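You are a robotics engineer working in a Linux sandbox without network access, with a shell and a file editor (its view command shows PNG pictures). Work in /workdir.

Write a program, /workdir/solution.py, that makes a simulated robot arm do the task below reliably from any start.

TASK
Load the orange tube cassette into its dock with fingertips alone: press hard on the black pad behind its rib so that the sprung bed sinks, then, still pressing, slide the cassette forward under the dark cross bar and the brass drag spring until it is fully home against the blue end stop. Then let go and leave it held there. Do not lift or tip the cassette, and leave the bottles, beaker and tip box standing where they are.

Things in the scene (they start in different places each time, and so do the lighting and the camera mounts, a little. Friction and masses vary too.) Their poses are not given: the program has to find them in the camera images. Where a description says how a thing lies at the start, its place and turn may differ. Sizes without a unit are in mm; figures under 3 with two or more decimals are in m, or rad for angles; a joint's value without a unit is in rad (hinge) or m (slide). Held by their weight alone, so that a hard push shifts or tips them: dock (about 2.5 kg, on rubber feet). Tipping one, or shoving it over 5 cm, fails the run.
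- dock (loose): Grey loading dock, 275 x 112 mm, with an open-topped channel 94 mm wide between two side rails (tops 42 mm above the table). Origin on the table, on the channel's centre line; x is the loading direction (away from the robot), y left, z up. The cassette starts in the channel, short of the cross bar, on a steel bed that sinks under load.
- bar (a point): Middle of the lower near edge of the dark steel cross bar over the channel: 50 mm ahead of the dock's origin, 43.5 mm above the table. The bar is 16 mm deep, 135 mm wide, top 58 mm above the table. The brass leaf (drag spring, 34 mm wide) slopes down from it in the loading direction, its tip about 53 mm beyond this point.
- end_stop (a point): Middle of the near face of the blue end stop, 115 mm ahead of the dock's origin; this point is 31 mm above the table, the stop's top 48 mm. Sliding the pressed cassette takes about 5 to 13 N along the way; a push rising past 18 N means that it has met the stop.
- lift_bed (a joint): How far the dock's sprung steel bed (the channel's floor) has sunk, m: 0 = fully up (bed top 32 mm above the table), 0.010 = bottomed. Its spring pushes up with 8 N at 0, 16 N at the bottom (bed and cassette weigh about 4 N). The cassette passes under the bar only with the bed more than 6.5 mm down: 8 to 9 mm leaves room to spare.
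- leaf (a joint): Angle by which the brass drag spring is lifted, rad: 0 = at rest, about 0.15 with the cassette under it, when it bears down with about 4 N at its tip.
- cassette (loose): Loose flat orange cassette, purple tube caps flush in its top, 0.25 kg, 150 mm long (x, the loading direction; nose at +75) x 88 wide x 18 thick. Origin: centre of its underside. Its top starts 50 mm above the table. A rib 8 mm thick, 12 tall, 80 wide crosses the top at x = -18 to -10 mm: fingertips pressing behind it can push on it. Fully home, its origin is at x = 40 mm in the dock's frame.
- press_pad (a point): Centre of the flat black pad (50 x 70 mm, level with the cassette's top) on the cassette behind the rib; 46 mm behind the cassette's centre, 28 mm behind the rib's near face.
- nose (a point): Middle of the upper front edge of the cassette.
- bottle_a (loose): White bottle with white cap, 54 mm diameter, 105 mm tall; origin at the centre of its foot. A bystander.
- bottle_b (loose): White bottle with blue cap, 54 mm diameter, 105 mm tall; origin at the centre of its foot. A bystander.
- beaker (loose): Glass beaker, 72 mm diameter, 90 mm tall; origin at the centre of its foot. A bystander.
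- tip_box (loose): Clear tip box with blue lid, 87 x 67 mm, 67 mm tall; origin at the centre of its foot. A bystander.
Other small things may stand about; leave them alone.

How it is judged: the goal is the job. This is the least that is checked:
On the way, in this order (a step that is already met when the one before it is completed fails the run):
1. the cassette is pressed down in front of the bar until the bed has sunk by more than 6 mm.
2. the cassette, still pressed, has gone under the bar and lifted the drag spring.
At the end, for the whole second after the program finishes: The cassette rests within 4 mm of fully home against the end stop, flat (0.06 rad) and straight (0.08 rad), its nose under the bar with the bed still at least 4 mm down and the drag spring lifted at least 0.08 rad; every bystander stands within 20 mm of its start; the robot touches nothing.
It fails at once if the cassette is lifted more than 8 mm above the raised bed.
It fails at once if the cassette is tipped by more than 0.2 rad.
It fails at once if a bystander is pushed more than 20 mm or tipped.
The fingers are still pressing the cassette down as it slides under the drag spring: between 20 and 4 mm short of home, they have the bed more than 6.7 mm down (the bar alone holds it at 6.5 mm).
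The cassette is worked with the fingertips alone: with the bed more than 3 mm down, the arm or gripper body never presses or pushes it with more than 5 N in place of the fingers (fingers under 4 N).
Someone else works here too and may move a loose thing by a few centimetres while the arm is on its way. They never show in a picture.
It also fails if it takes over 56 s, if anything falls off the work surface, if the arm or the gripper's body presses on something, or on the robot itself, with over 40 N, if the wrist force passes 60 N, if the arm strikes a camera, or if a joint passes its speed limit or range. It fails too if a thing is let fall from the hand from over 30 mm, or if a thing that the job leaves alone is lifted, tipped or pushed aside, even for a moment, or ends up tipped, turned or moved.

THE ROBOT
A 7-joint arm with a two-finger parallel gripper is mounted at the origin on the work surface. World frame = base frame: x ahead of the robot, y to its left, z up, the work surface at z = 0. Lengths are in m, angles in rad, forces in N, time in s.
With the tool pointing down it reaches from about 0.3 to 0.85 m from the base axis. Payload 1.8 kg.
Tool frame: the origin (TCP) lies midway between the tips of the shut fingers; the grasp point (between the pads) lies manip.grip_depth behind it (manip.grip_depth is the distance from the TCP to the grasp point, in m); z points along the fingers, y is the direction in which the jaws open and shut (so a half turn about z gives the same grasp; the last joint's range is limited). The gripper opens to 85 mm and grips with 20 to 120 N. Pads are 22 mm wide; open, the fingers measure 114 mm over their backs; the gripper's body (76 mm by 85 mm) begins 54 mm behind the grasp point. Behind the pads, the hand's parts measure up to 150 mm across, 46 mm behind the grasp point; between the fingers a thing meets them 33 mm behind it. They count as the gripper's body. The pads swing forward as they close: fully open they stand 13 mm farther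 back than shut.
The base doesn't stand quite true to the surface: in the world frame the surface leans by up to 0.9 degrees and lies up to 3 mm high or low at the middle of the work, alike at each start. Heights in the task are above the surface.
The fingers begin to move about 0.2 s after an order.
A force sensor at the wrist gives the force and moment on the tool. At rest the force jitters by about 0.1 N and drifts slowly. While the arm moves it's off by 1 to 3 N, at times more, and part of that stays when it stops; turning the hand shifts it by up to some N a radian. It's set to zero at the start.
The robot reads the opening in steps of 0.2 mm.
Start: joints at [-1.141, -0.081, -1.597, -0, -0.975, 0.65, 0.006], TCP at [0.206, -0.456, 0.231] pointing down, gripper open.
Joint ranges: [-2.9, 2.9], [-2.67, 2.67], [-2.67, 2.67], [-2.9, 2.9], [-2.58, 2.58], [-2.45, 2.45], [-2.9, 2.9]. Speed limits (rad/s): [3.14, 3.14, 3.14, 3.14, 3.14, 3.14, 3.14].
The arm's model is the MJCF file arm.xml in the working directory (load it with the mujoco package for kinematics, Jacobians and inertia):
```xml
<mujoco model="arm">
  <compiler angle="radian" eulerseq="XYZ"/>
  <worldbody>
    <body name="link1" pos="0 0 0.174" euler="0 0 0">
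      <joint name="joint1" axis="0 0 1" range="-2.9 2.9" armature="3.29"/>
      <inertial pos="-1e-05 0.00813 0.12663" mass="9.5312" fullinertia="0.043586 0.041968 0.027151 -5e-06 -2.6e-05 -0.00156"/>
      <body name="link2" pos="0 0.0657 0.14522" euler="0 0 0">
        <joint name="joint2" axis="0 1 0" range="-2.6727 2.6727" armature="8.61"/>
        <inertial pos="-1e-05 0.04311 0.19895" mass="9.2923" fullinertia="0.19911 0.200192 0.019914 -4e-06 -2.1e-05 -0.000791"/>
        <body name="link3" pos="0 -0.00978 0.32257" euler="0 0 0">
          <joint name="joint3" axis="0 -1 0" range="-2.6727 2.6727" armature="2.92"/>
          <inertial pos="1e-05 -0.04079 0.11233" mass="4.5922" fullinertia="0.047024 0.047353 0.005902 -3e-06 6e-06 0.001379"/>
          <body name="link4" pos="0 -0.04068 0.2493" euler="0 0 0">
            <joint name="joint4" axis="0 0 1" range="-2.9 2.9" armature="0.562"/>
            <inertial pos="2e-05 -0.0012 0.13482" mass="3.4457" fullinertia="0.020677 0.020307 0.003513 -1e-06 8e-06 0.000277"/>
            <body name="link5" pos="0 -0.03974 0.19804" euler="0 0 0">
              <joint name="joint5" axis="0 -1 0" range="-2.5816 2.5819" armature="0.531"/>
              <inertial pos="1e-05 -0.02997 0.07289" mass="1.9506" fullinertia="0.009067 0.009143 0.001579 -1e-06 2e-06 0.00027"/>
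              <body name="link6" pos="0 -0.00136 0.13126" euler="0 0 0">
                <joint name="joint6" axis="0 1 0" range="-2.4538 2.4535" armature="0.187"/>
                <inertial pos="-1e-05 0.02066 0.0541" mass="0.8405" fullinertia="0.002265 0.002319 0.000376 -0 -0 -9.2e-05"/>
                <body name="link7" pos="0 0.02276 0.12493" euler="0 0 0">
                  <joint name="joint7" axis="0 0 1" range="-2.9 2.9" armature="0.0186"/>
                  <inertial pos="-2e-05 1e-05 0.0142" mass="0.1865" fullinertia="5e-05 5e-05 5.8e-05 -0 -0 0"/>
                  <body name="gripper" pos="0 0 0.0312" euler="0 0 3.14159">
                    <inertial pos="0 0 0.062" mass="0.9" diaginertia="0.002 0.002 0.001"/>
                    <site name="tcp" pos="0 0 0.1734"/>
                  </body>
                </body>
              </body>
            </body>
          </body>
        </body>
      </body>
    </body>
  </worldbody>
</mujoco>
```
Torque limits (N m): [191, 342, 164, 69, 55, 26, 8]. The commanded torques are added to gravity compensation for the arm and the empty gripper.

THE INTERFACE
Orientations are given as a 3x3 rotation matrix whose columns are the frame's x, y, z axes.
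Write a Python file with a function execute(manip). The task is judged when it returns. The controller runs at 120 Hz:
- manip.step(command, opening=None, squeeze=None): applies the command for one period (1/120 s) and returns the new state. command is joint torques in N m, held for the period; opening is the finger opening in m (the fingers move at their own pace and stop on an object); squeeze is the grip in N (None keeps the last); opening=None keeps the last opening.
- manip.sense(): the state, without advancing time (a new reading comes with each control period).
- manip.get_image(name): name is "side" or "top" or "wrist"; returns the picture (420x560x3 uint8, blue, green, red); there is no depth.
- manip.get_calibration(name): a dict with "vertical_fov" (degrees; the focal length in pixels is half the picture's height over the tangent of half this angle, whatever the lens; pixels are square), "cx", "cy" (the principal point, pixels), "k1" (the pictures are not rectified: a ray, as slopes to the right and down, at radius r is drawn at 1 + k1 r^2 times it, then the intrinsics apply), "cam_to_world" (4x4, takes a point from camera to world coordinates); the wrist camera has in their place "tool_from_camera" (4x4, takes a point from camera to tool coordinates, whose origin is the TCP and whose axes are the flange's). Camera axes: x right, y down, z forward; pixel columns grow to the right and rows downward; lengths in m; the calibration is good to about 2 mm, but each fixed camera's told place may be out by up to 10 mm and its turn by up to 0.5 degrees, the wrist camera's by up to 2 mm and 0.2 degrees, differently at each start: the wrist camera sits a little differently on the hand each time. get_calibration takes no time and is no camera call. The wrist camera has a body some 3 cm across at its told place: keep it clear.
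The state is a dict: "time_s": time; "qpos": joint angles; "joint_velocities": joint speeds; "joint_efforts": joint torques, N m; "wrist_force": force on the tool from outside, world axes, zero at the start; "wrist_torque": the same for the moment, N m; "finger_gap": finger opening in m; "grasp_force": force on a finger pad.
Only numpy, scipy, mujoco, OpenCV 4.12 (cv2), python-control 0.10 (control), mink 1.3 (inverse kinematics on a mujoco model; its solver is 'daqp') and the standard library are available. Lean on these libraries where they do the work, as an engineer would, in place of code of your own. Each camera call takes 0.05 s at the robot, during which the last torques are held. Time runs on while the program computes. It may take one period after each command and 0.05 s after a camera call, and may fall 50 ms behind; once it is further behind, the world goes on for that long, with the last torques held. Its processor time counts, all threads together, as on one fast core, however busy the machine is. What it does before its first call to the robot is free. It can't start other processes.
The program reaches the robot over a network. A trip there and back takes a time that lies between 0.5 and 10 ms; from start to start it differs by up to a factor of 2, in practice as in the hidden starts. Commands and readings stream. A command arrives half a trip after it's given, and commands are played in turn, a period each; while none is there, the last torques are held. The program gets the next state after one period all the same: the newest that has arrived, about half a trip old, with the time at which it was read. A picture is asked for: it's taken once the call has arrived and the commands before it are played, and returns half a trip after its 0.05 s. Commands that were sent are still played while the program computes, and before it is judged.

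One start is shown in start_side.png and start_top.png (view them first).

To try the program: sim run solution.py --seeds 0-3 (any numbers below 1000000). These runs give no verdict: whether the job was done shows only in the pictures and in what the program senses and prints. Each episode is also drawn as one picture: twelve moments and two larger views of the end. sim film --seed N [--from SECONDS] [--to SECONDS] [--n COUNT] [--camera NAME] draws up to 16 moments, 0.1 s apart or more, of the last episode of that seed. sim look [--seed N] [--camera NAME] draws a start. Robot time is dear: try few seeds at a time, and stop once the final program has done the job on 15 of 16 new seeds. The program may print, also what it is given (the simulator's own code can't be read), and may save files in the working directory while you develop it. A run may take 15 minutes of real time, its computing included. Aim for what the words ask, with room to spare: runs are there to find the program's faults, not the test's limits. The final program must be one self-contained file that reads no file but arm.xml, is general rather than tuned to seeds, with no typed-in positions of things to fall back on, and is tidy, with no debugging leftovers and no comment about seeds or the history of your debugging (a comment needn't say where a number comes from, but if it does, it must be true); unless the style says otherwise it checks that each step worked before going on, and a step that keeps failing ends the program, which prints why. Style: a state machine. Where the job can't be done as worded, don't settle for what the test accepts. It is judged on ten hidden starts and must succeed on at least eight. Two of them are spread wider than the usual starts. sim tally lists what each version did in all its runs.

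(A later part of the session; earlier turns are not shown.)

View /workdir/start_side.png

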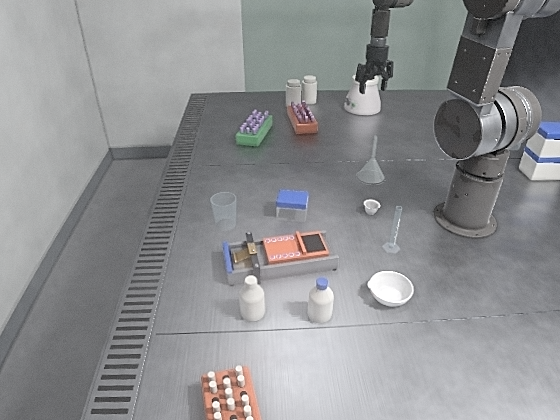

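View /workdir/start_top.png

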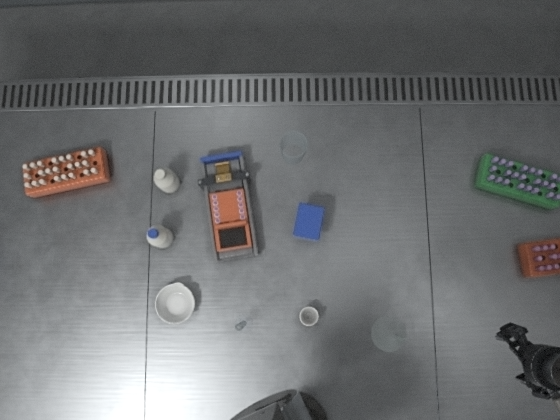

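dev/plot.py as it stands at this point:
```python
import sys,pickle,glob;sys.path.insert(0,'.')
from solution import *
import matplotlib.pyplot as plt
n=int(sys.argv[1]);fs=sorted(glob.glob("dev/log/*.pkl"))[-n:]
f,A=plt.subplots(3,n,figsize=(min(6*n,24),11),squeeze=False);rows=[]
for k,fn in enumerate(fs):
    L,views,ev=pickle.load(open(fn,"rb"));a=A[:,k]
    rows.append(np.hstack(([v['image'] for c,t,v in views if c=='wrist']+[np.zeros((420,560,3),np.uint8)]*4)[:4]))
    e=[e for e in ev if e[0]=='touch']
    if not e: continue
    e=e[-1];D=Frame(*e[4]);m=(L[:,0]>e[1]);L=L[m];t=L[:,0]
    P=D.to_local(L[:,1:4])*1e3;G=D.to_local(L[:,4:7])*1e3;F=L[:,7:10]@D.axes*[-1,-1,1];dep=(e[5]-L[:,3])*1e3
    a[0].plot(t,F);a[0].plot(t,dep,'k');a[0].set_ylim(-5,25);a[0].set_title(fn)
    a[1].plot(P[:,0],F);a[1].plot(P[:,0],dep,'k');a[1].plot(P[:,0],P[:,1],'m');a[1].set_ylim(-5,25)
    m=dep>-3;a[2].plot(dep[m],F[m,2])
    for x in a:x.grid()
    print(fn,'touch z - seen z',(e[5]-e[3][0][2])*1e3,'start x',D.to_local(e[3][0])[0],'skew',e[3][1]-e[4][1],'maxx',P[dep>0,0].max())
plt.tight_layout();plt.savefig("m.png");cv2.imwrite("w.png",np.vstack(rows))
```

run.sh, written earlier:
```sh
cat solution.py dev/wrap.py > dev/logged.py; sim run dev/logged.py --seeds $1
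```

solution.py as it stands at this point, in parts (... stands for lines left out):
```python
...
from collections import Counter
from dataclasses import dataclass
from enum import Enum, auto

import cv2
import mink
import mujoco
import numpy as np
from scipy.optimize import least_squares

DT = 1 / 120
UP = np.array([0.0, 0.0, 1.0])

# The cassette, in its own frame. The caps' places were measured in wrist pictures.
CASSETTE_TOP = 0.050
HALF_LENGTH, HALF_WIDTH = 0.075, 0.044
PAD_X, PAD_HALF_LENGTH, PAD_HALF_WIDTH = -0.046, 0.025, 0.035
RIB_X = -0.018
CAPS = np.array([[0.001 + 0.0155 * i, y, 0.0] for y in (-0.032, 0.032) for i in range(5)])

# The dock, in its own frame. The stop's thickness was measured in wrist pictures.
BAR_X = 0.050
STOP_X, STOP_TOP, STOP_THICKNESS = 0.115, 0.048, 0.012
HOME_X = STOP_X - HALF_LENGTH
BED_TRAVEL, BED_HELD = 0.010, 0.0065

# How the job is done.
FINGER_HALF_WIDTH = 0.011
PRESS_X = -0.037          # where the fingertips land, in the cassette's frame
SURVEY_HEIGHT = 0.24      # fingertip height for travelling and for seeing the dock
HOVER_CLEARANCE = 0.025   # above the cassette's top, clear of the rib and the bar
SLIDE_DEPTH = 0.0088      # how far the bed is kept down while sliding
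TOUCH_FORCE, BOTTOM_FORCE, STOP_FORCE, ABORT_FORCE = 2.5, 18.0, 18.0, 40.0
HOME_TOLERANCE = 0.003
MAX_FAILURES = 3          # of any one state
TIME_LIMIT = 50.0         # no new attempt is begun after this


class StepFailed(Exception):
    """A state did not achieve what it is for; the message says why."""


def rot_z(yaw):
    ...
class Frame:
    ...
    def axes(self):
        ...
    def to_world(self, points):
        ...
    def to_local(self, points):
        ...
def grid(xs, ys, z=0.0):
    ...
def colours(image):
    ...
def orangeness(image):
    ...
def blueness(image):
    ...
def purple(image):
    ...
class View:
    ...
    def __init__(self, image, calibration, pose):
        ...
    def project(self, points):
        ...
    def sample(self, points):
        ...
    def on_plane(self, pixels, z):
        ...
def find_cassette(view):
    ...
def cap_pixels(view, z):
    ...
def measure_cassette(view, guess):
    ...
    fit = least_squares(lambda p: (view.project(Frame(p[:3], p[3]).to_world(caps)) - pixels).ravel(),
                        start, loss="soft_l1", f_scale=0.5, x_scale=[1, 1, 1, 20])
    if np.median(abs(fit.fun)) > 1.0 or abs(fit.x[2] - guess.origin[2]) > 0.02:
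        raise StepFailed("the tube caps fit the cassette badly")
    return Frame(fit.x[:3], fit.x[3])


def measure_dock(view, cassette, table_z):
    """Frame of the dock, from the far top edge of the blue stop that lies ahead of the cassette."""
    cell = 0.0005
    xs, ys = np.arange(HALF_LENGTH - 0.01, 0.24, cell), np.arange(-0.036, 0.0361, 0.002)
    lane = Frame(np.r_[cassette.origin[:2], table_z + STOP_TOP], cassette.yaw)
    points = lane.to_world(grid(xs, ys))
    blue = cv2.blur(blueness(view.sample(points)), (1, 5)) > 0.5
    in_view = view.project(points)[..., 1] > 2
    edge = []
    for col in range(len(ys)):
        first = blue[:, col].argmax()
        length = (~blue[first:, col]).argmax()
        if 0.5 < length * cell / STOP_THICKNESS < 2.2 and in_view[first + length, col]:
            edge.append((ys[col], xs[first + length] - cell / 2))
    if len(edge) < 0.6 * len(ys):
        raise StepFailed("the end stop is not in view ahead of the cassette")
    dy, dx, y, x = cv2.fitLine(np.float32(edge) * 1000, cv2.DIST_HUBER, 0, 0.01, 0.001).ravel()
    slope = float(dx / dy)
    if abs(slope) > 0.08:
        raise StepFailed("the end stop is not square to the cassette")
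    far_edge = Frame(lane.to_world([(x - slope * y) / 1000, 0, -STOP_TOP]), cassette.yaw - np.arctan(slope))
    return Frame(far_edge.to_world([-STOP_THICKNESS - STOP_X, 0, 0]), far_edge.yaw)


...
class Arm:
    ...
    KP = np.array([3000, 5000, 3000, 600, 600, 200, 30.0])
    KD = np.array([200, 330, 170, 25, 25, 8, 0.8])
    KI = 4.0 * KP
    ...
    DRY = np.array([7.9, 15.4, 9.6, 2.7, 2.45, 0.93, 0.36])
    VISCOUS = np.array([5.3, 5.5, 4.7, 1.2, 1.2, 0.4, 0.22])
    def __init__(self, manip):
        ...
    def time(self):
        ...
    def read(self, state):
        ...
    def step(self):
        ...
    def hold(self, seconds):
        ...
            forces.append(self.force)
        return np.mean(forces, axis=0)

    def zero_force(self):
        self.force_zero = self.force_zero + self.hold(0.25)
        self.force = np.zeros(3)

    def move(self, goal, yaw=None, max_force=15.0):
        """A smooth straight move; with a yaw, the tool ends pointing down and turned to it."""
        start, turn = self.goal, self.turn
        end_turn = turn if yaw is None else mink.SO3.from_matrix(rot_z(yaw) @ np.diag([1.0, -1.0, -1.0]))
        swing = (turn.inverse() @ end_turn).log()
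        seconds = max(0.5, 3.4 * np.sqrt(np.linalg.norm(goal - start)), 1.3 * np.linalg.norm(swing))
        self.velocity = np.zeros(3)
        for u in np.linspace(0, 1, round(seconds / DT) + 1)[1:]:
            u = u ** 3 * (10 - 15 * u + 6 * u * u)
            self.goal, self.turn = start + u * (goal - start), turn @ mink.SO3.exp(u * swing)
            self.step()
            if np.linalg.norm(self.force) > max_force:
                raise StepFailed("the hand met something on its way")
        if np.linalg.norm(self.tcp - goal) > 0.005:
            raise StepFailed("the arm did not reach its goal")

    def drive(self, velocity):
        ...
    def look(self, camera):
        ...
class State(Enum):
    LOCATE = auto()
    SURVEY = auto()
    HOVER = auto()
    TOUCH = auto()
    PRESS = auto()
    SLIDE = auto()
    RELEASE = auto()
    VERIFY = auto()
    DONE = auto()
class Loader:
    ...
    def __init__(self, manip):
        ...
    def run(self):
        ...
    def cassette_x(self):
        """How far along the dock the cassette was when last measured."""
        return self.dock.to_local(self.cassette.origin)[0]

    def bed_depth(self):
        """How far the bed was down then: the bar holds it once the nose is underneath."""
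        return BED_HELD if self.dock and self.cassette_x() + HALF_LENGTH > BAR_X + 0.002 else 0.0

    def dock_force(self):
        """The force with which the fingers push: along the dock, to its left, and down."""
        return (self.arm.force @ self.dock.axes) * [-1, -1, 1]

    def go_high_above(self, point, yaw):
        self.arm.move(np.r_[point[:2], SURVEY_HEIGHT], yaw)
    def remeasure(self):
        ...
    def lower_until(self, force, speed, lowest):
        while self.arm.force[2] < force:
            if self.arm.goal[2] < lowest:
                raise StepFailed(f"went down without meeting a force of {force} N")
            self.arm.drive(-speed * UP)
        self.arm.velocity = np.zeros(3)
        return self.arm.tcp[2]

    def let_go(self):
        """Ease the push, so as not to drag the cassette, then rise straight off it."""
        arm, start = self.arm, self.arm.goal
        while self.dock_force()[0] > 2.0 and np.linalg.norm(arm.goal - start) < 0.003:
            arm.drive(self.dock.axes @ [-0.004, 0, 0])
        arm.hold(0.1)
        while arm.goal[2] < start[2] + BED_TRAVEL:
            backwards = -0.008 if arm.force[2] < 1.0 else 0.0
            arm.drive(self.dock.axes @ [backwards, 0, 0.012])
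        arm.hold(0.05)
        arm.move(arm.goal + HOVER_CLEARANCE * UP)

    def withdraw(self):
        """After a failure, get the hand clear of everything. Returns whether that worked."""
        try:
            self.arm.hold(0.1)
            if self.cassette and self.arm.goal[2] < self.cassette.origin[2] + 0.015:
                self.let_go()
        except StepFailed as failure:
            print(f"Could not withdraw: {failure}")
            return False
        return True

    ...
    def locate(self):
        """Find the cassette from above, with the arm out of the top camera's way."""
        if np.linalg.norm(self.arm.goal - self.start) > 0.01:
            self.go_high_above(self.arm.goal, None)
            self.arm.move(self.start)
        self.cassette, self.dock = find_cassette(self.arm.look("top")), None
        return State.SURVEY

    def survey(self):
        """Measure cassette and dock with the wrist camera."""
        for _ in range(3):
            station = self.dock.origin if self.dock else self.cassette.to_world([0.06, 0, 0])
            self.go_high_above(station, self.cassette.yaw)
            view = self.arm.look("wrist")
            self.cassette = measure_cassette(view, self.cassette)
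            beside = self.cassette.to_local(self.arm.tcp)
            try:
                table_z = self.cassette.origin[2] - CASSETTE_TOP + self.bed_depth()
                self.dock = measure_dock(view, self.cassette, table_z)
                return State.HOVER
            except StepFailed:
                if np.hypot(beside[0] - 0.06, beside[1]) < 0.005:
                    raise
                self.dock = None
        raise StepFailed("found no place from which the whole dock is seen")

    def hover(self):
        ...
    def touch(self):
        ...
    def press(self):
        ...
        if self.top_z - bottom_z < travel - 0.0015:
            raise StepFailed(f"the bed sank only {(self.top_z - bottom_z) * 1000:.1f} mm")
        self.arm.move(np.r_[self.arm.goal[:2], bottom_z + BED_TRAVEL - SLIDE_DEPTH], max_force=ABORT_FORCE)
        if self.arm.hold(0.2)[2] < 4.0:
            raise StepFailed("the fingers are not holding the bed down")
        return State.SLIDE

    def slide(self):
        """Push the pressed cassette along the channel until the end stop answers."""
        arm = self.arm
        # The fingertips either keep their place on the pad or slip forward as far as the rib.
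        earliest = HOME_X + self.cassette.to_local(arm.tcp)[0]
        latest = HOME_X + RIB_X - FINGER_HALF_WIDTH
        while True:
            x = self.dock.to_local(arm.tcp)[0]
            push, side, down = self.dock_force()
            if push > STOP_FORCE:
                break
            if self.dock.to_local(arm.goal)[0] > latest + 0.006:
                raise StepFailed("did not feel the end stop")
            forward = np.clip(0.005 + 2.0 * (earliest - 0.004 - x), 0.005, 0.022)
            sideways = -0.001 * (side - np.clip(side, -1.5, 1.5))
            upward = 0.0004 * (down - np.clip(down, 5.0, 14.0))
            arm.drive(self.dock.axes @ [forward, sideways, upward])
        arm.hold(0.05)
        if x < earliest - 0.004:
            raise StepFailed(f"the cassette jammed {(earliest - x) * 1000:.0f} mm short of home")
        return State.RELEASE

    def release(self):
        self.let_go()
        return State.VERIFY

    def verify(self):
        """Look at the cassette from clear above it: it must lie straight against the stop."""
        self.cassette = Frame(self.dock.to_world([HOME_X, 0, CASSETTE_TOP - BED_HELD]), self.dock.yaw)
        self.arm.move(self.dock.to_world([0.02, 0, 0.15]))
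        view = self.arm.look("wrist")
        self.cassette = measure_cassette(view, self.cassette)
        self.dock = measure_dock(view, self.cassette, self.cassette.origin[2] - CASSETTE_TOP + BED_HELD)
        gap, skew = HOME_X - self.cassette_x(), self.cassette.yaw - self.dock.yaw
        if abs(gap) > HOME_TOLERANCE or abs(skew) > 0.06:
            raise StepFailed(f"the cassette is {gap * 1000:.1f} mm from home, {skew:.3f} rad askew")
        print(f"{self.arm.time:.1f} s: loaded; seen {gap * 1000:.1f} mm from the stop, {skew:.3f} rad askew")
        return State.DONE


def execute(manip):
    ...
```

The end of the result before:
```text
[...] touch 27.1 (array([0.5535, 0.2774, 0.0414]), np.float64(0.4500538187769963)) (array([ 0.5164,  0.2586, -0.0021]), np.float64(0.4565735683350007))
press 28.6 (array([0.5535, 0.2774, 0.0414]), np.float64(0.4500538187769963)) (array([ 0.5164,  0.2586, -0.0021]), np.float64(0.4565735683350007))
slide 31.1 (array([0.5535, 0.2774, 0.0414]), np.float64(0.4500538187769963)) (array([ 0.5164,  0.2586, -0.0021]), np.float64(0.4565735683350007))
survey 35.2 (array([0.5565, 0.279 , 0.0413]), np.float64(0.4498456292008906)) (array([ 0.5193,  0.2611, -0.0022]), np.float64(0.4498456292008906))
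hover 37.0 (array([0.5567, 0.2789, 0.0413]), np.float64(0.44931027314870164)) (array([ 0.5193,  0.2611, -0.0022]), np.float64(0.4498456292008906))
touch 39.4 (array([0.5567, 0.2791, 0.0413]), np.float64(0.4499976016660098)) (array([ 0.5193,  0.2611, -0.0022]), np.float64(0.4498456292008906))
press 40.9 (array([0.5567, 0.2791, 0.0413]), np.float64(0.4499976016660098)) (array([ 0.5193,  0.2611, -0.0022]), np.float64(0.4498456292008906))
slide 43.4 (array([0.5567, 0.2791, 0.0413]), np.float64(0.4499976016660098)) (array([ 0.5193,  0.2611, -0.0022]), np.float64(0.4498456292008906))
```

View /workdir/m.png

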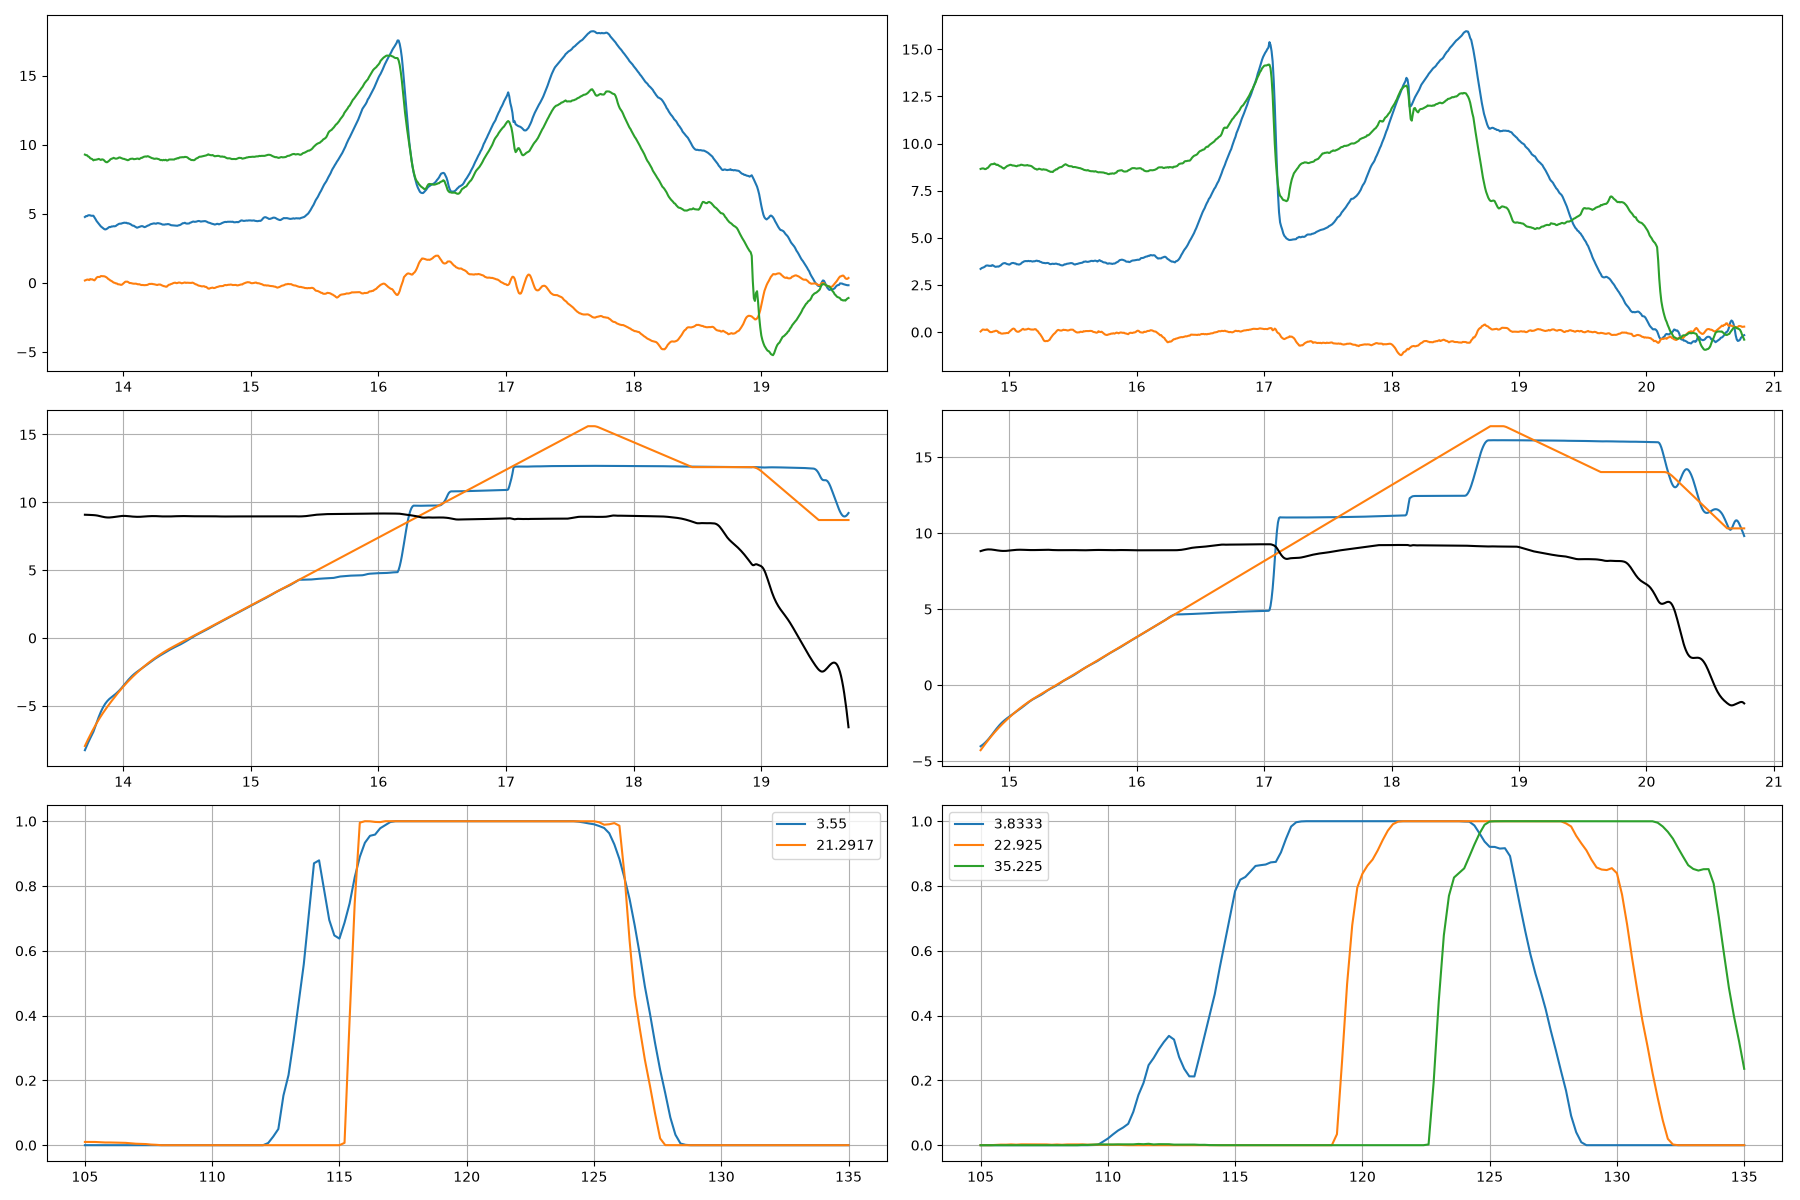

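```bash
cd /workdir; python - <<'E'
s=open('solution.py').read()
def rep(a,b):
    global s
    assert s.count(a)==1,a
    s=s.replace(a,b)
rep("0.115, 0.048, 0.012","0.115, 0.048, 0.0105")
rep("PRESS_X = -0.037 ","PRESS_X = -0.035 ")
rep("TOUCH_FORCE, BOTTOM_FORCE, STOP_FORCE, ABORT_FORCE = 2.5, 18.0, 18.0, 40.0\n",
"""TOUCH_FORCE, BOTTOM_FORCE, ABORT_FORCE = 2.5, 18.0, 40.0
STOP_RISE = 5.0           # near home, a push this far above the drag means the end stop
MAX_PUSH = 15.0           # a harder push can shift the dock on its feet
""")
rep("TIME_LIMIT = 50.0 ","TIME_LIMIT = 35.0 ")
rep("max_force=15.0","max_force=20.0")
rep("    cell = 0.0005\n","    cell = 0.00025\n")
rep("""    blue = cv2.blur(blueness(view.sample(points)), (1, 5)) > 0.5
""","""    blue = (cv2.blur(blueness(view.sample(points)), (1, 9)) > 0.5).astype(np.uint8)
    blue = cv2.morphologyEx(blue, cv2.MORPH_OPEN, np.ones((21, 1), np.uint8)) > 0
""")
rep("""    dy, dx, y, x = cv2.fitLine(np.float32(edge) * 1000, cv2.DIST_HUBER, 0, 0.01, 0.001).ravel()
    slope = float(dx / dy)
""","""    y, x = np.transpose(edge)
    slope, distance = theilslopes(x, y, method="joint")[:2]
""")
rep("[(x - slope * y) / 1000, 0, -STOP_TOP]","[distance, 0, -STOP_TOP]")
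rep("import least_squares\n","import least_squares\nfrom scipy.stats import theilslopes\n")
a=s.index("    def let_go");b=s.index("    def withdraw")
s=s[:a]+'''    def let_go(self):
        """Ease the push, then rise off the cassette with next to no force along the dock."""
        arm, start = self.arm, self.arm.goal
        while self.dock_force()[0] > 4.0 and np.linalg.norm(arm.goal - start) < 0.005:
            arm.drive(self.dock.axes @ [-0.005, 0, 0])
        while arm.goal[2] < start[2] + BED_TRAVEL:
            push, _, down = self.dock_force()
            wanted_push = np.clip(0.3 * down - 0.5, -1.0, 2.0)
            forward = np.clip(0.0015 * (wanted_push - push), -0.006, 0.003)
            arm.drive(self.dock.axes @ [forward, 0, 0.008])
        arm.move(arm.goal + HOVER_CLEARANCE * UP)

'''+s[b:]
a=s.index("    def survey");b=s.index("    def hover")
s=s[:a]+'''    def survey(self):
        """Measure cassette and dock with the wrist camera, from where both are in view."""
        self.go_high_above(self.cassette.to_world([SURVEY_X, 0, 0]), self.cassette.yaw)
        view = self.arm.look("wrist")
        self.cassette = measure_cassette(view, self.cassette)
        if np.linalg.norm(self.cassette.to_local(self.arm.tcp)[:2] - [SURVEY_X, 0]) > 0.025:
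            self.go_high_above(self.cassette.to_world([SURVEY_X, 0, 0]), self.cassette.yaw)
            view = self.arm.look("wrist")
            self.cassette = measure_cassette(view, self.cassette)
        self.dock = measure_dock(view, self.cassette, self.bed_depth())
        return State.VERIFY if self.is_home() else State.HOVER

'''+s[b:]
rep("SURVEY_HEIGHT = 0.24 ","SURVEY_X = 0.055          # fingertip place, in the cassette's frame, for seeing the dock\nSURVEY_HEIGHT = 0.24 ")
rep("def measure_dock(view, cassette, table_z):","def measure_dock(view, cassette, bed_depth):")
rep("lane = Frame(np.r_[cassette.origin[:2], table_z + STOP_TOP], cassette.yaw)","lane = Frame(cassette.origin + (bed_depth - CASSETTE_TOP + STOP_TOP) * UP, cassette.yaw)")
rep("self.cassette.origin[2] - CASSETTE_TOP + BED_HELD)","BED_HELD)")
rep('''    def dock_force(self):''','''    def is_home(self):
        """Whether it was against the end stop and straight then."""
        return abs(HOME_X - self.cassette_x()) < HOME_TOLERANCE and abs(self.cassette.yaw - self.dock.yaw) < 0.06

    def dock_force(self):''')
rep("if abs(gap) > HOME_TOLERANCE or abs(skew) > 0.06:","if not self.is_home():")
rep("HOME_TOLERANCE = 0.003","HOME_TOLERANCE = 0.0025")
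a=s.index("    def slide");b=s.index("    def release")
s=s[:a]+'''    def slide(self):
        """Push the pressed cassette along the channel until the end stop answers."""
        arm = self.arm
        # The fingertips either keep their place on the pad or slip forward as far as the rib.
        earliest = HOME_X + self.cassette.to_local(arm.tcp)[0] - 0.003
        latest = HOME_X + RIB_X - FINGER_HALF_WIDTH + 0.005
        drag = MAX_PUSH - STOP_RISE
        while self.dock.to_local(arm.goal)[0] < latest:
            short = earliest - self.dock.to_local(arm.tcp)[0]
            push, side, down = self.dock_force()
            if short > 0:
                if push > MAX_PUSH:
                    raise StepFailed(f"the cassette jammed {short * 1000:.0f} mm before the end stop")
                drag += (push - drag) * DT / 0.5
            elif push > min(drag + STOP_RISE, MAX_PUSH):
                return State.RELEASE
            forward = np.clip(0.005 + 2.0 * short, 0.005, 0.022)
            sideways = -0.001 * (side - np.clip(side, -1.5, 1.5))
            upward = 0.0004 * (down - np.clip(down, 7.0, 14.0))
            arm.drive(self.dock.axes @ [forward, sideways, upward])
        raise StepFailed("did not feel the end stop")

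'''+s[b:]
rep("""        \"\"\"After a failure, get the hand clear of everything. Returns whether that worked.\"\"\"
        try:
            self.arm.hold(0.1)
            if self.cassette and self.arm.goal[2] < self.cassette.origin[2] + 0.015:
                self.let_go()
""","""        \"\"\"After a failure, get the hand clear of the cassette. Returns whether that worked.\"\"\"
        try:
            self.arm.hold(0.1)
            if self.dock and self.arm.goal[2] < self.cassette.origin[2] + 0.015:
                self.let_go()
""")
rep("""            arm.drive(self.dock.axes @ [forward, sideways, upward])
""","""            arm.drive(self.dock.axes @ [forward, sideways, upward])
            self.cassette = Frame(self.cassette.origin + arm.velocity * [DT, DT, 0], self.cassette.yaw)
""")
rep("when last measured","when last measured or pushed")
open('solution.py','w').write(s)
E
sh dev/run.sh 0,1,3,4; python dev/plot.py 4
```

View /workdir/m.png

View /workdir/w.png

```text
seed 0: ran (20.22 s, 0.22 s of it while the program computed)
  peaks (forces smoothed over 0.04 s; joint_speed as a share of its limit): {'wrist_N': 20.03, 'joint_speed': 0.24}
  printed:
    18.8 s: loaded; seen 0.1 mm from the stop, 0.000 rad askew
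    dev/log/1799217302_554_-142.pkl
seed 1: ran (21.27 s, 0.16 s of it while the program computed)
  peaks (forces smoothed over 0.04 s; joint_speed as a share of its limit): {'wrist_N': 20.34, 'joint_speed': 0.42}
  printed:
    19.9 s: loaded; seen 0.1 mm from the stop, 0.000 rad askew
    dev/log/1799217302_462_246.pkl
seed 3: ran (21.09 s, 0.23 s of it while the program computed)
  peaks (forces smoothed over 0.04 s; joint_speed as a share of its limit): {'wrist_N': 20.57, 'joint_speed': 0.27}
  printed:
    19.7 s: loaded; seen 0.3 mm from the stop, -0.007 rad askew
    dev/log/1799217302_474_-98.pkl
seed 4: ran (20.21 s, 0.21 s of it while the program computed)
  peaks (forces smoothed over 0.04 s; joint_speed as a share of its limit): {'wrist_N': 19.91, 'joint_speed': 0.27}
  printed:
    18.8 s: loaded; seen 0.4 mm from the stop, 0.000 rad askew
    dev/log/1799217302_550_-46.pkl
seed 0 drawn, picture: /workdir/pics/film_11_0.png
seed 1 drawn, picture: /workdir/pics/film_11_1.png
seed 3 drawn, picture: /workdir/pics/film_11_3.png
seed 4 drawn, picture: /workdir/pics/film_11_4.png
4 run
dev/log/1799217302_462_246.pkl touch z - seen z -1.3675299070540423 start x -0.052554675356198115 skew 0.00026219605458066564 maxx 5.221031011337046
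dev/log/1799217302_474_-98.pkl touch z - seen z -1.8181790540092515 start x -0.05734114132419479 skew -0.0053635210191085025 maxx 5.150192792245322
dev/log/1799217302_550_-46.pkl touch z - seen z 0.4116694105849167 start x -0.04497467575081286 skew 0.00012157229441400741 maxx 5.4732608912259195
dev/log/1799217302_554_-142.pkl touch z - seen z -1.88447174467897 start x -0.0396999056097076 skew -0.0006784760998153616 maxx 4.989152465335252
```

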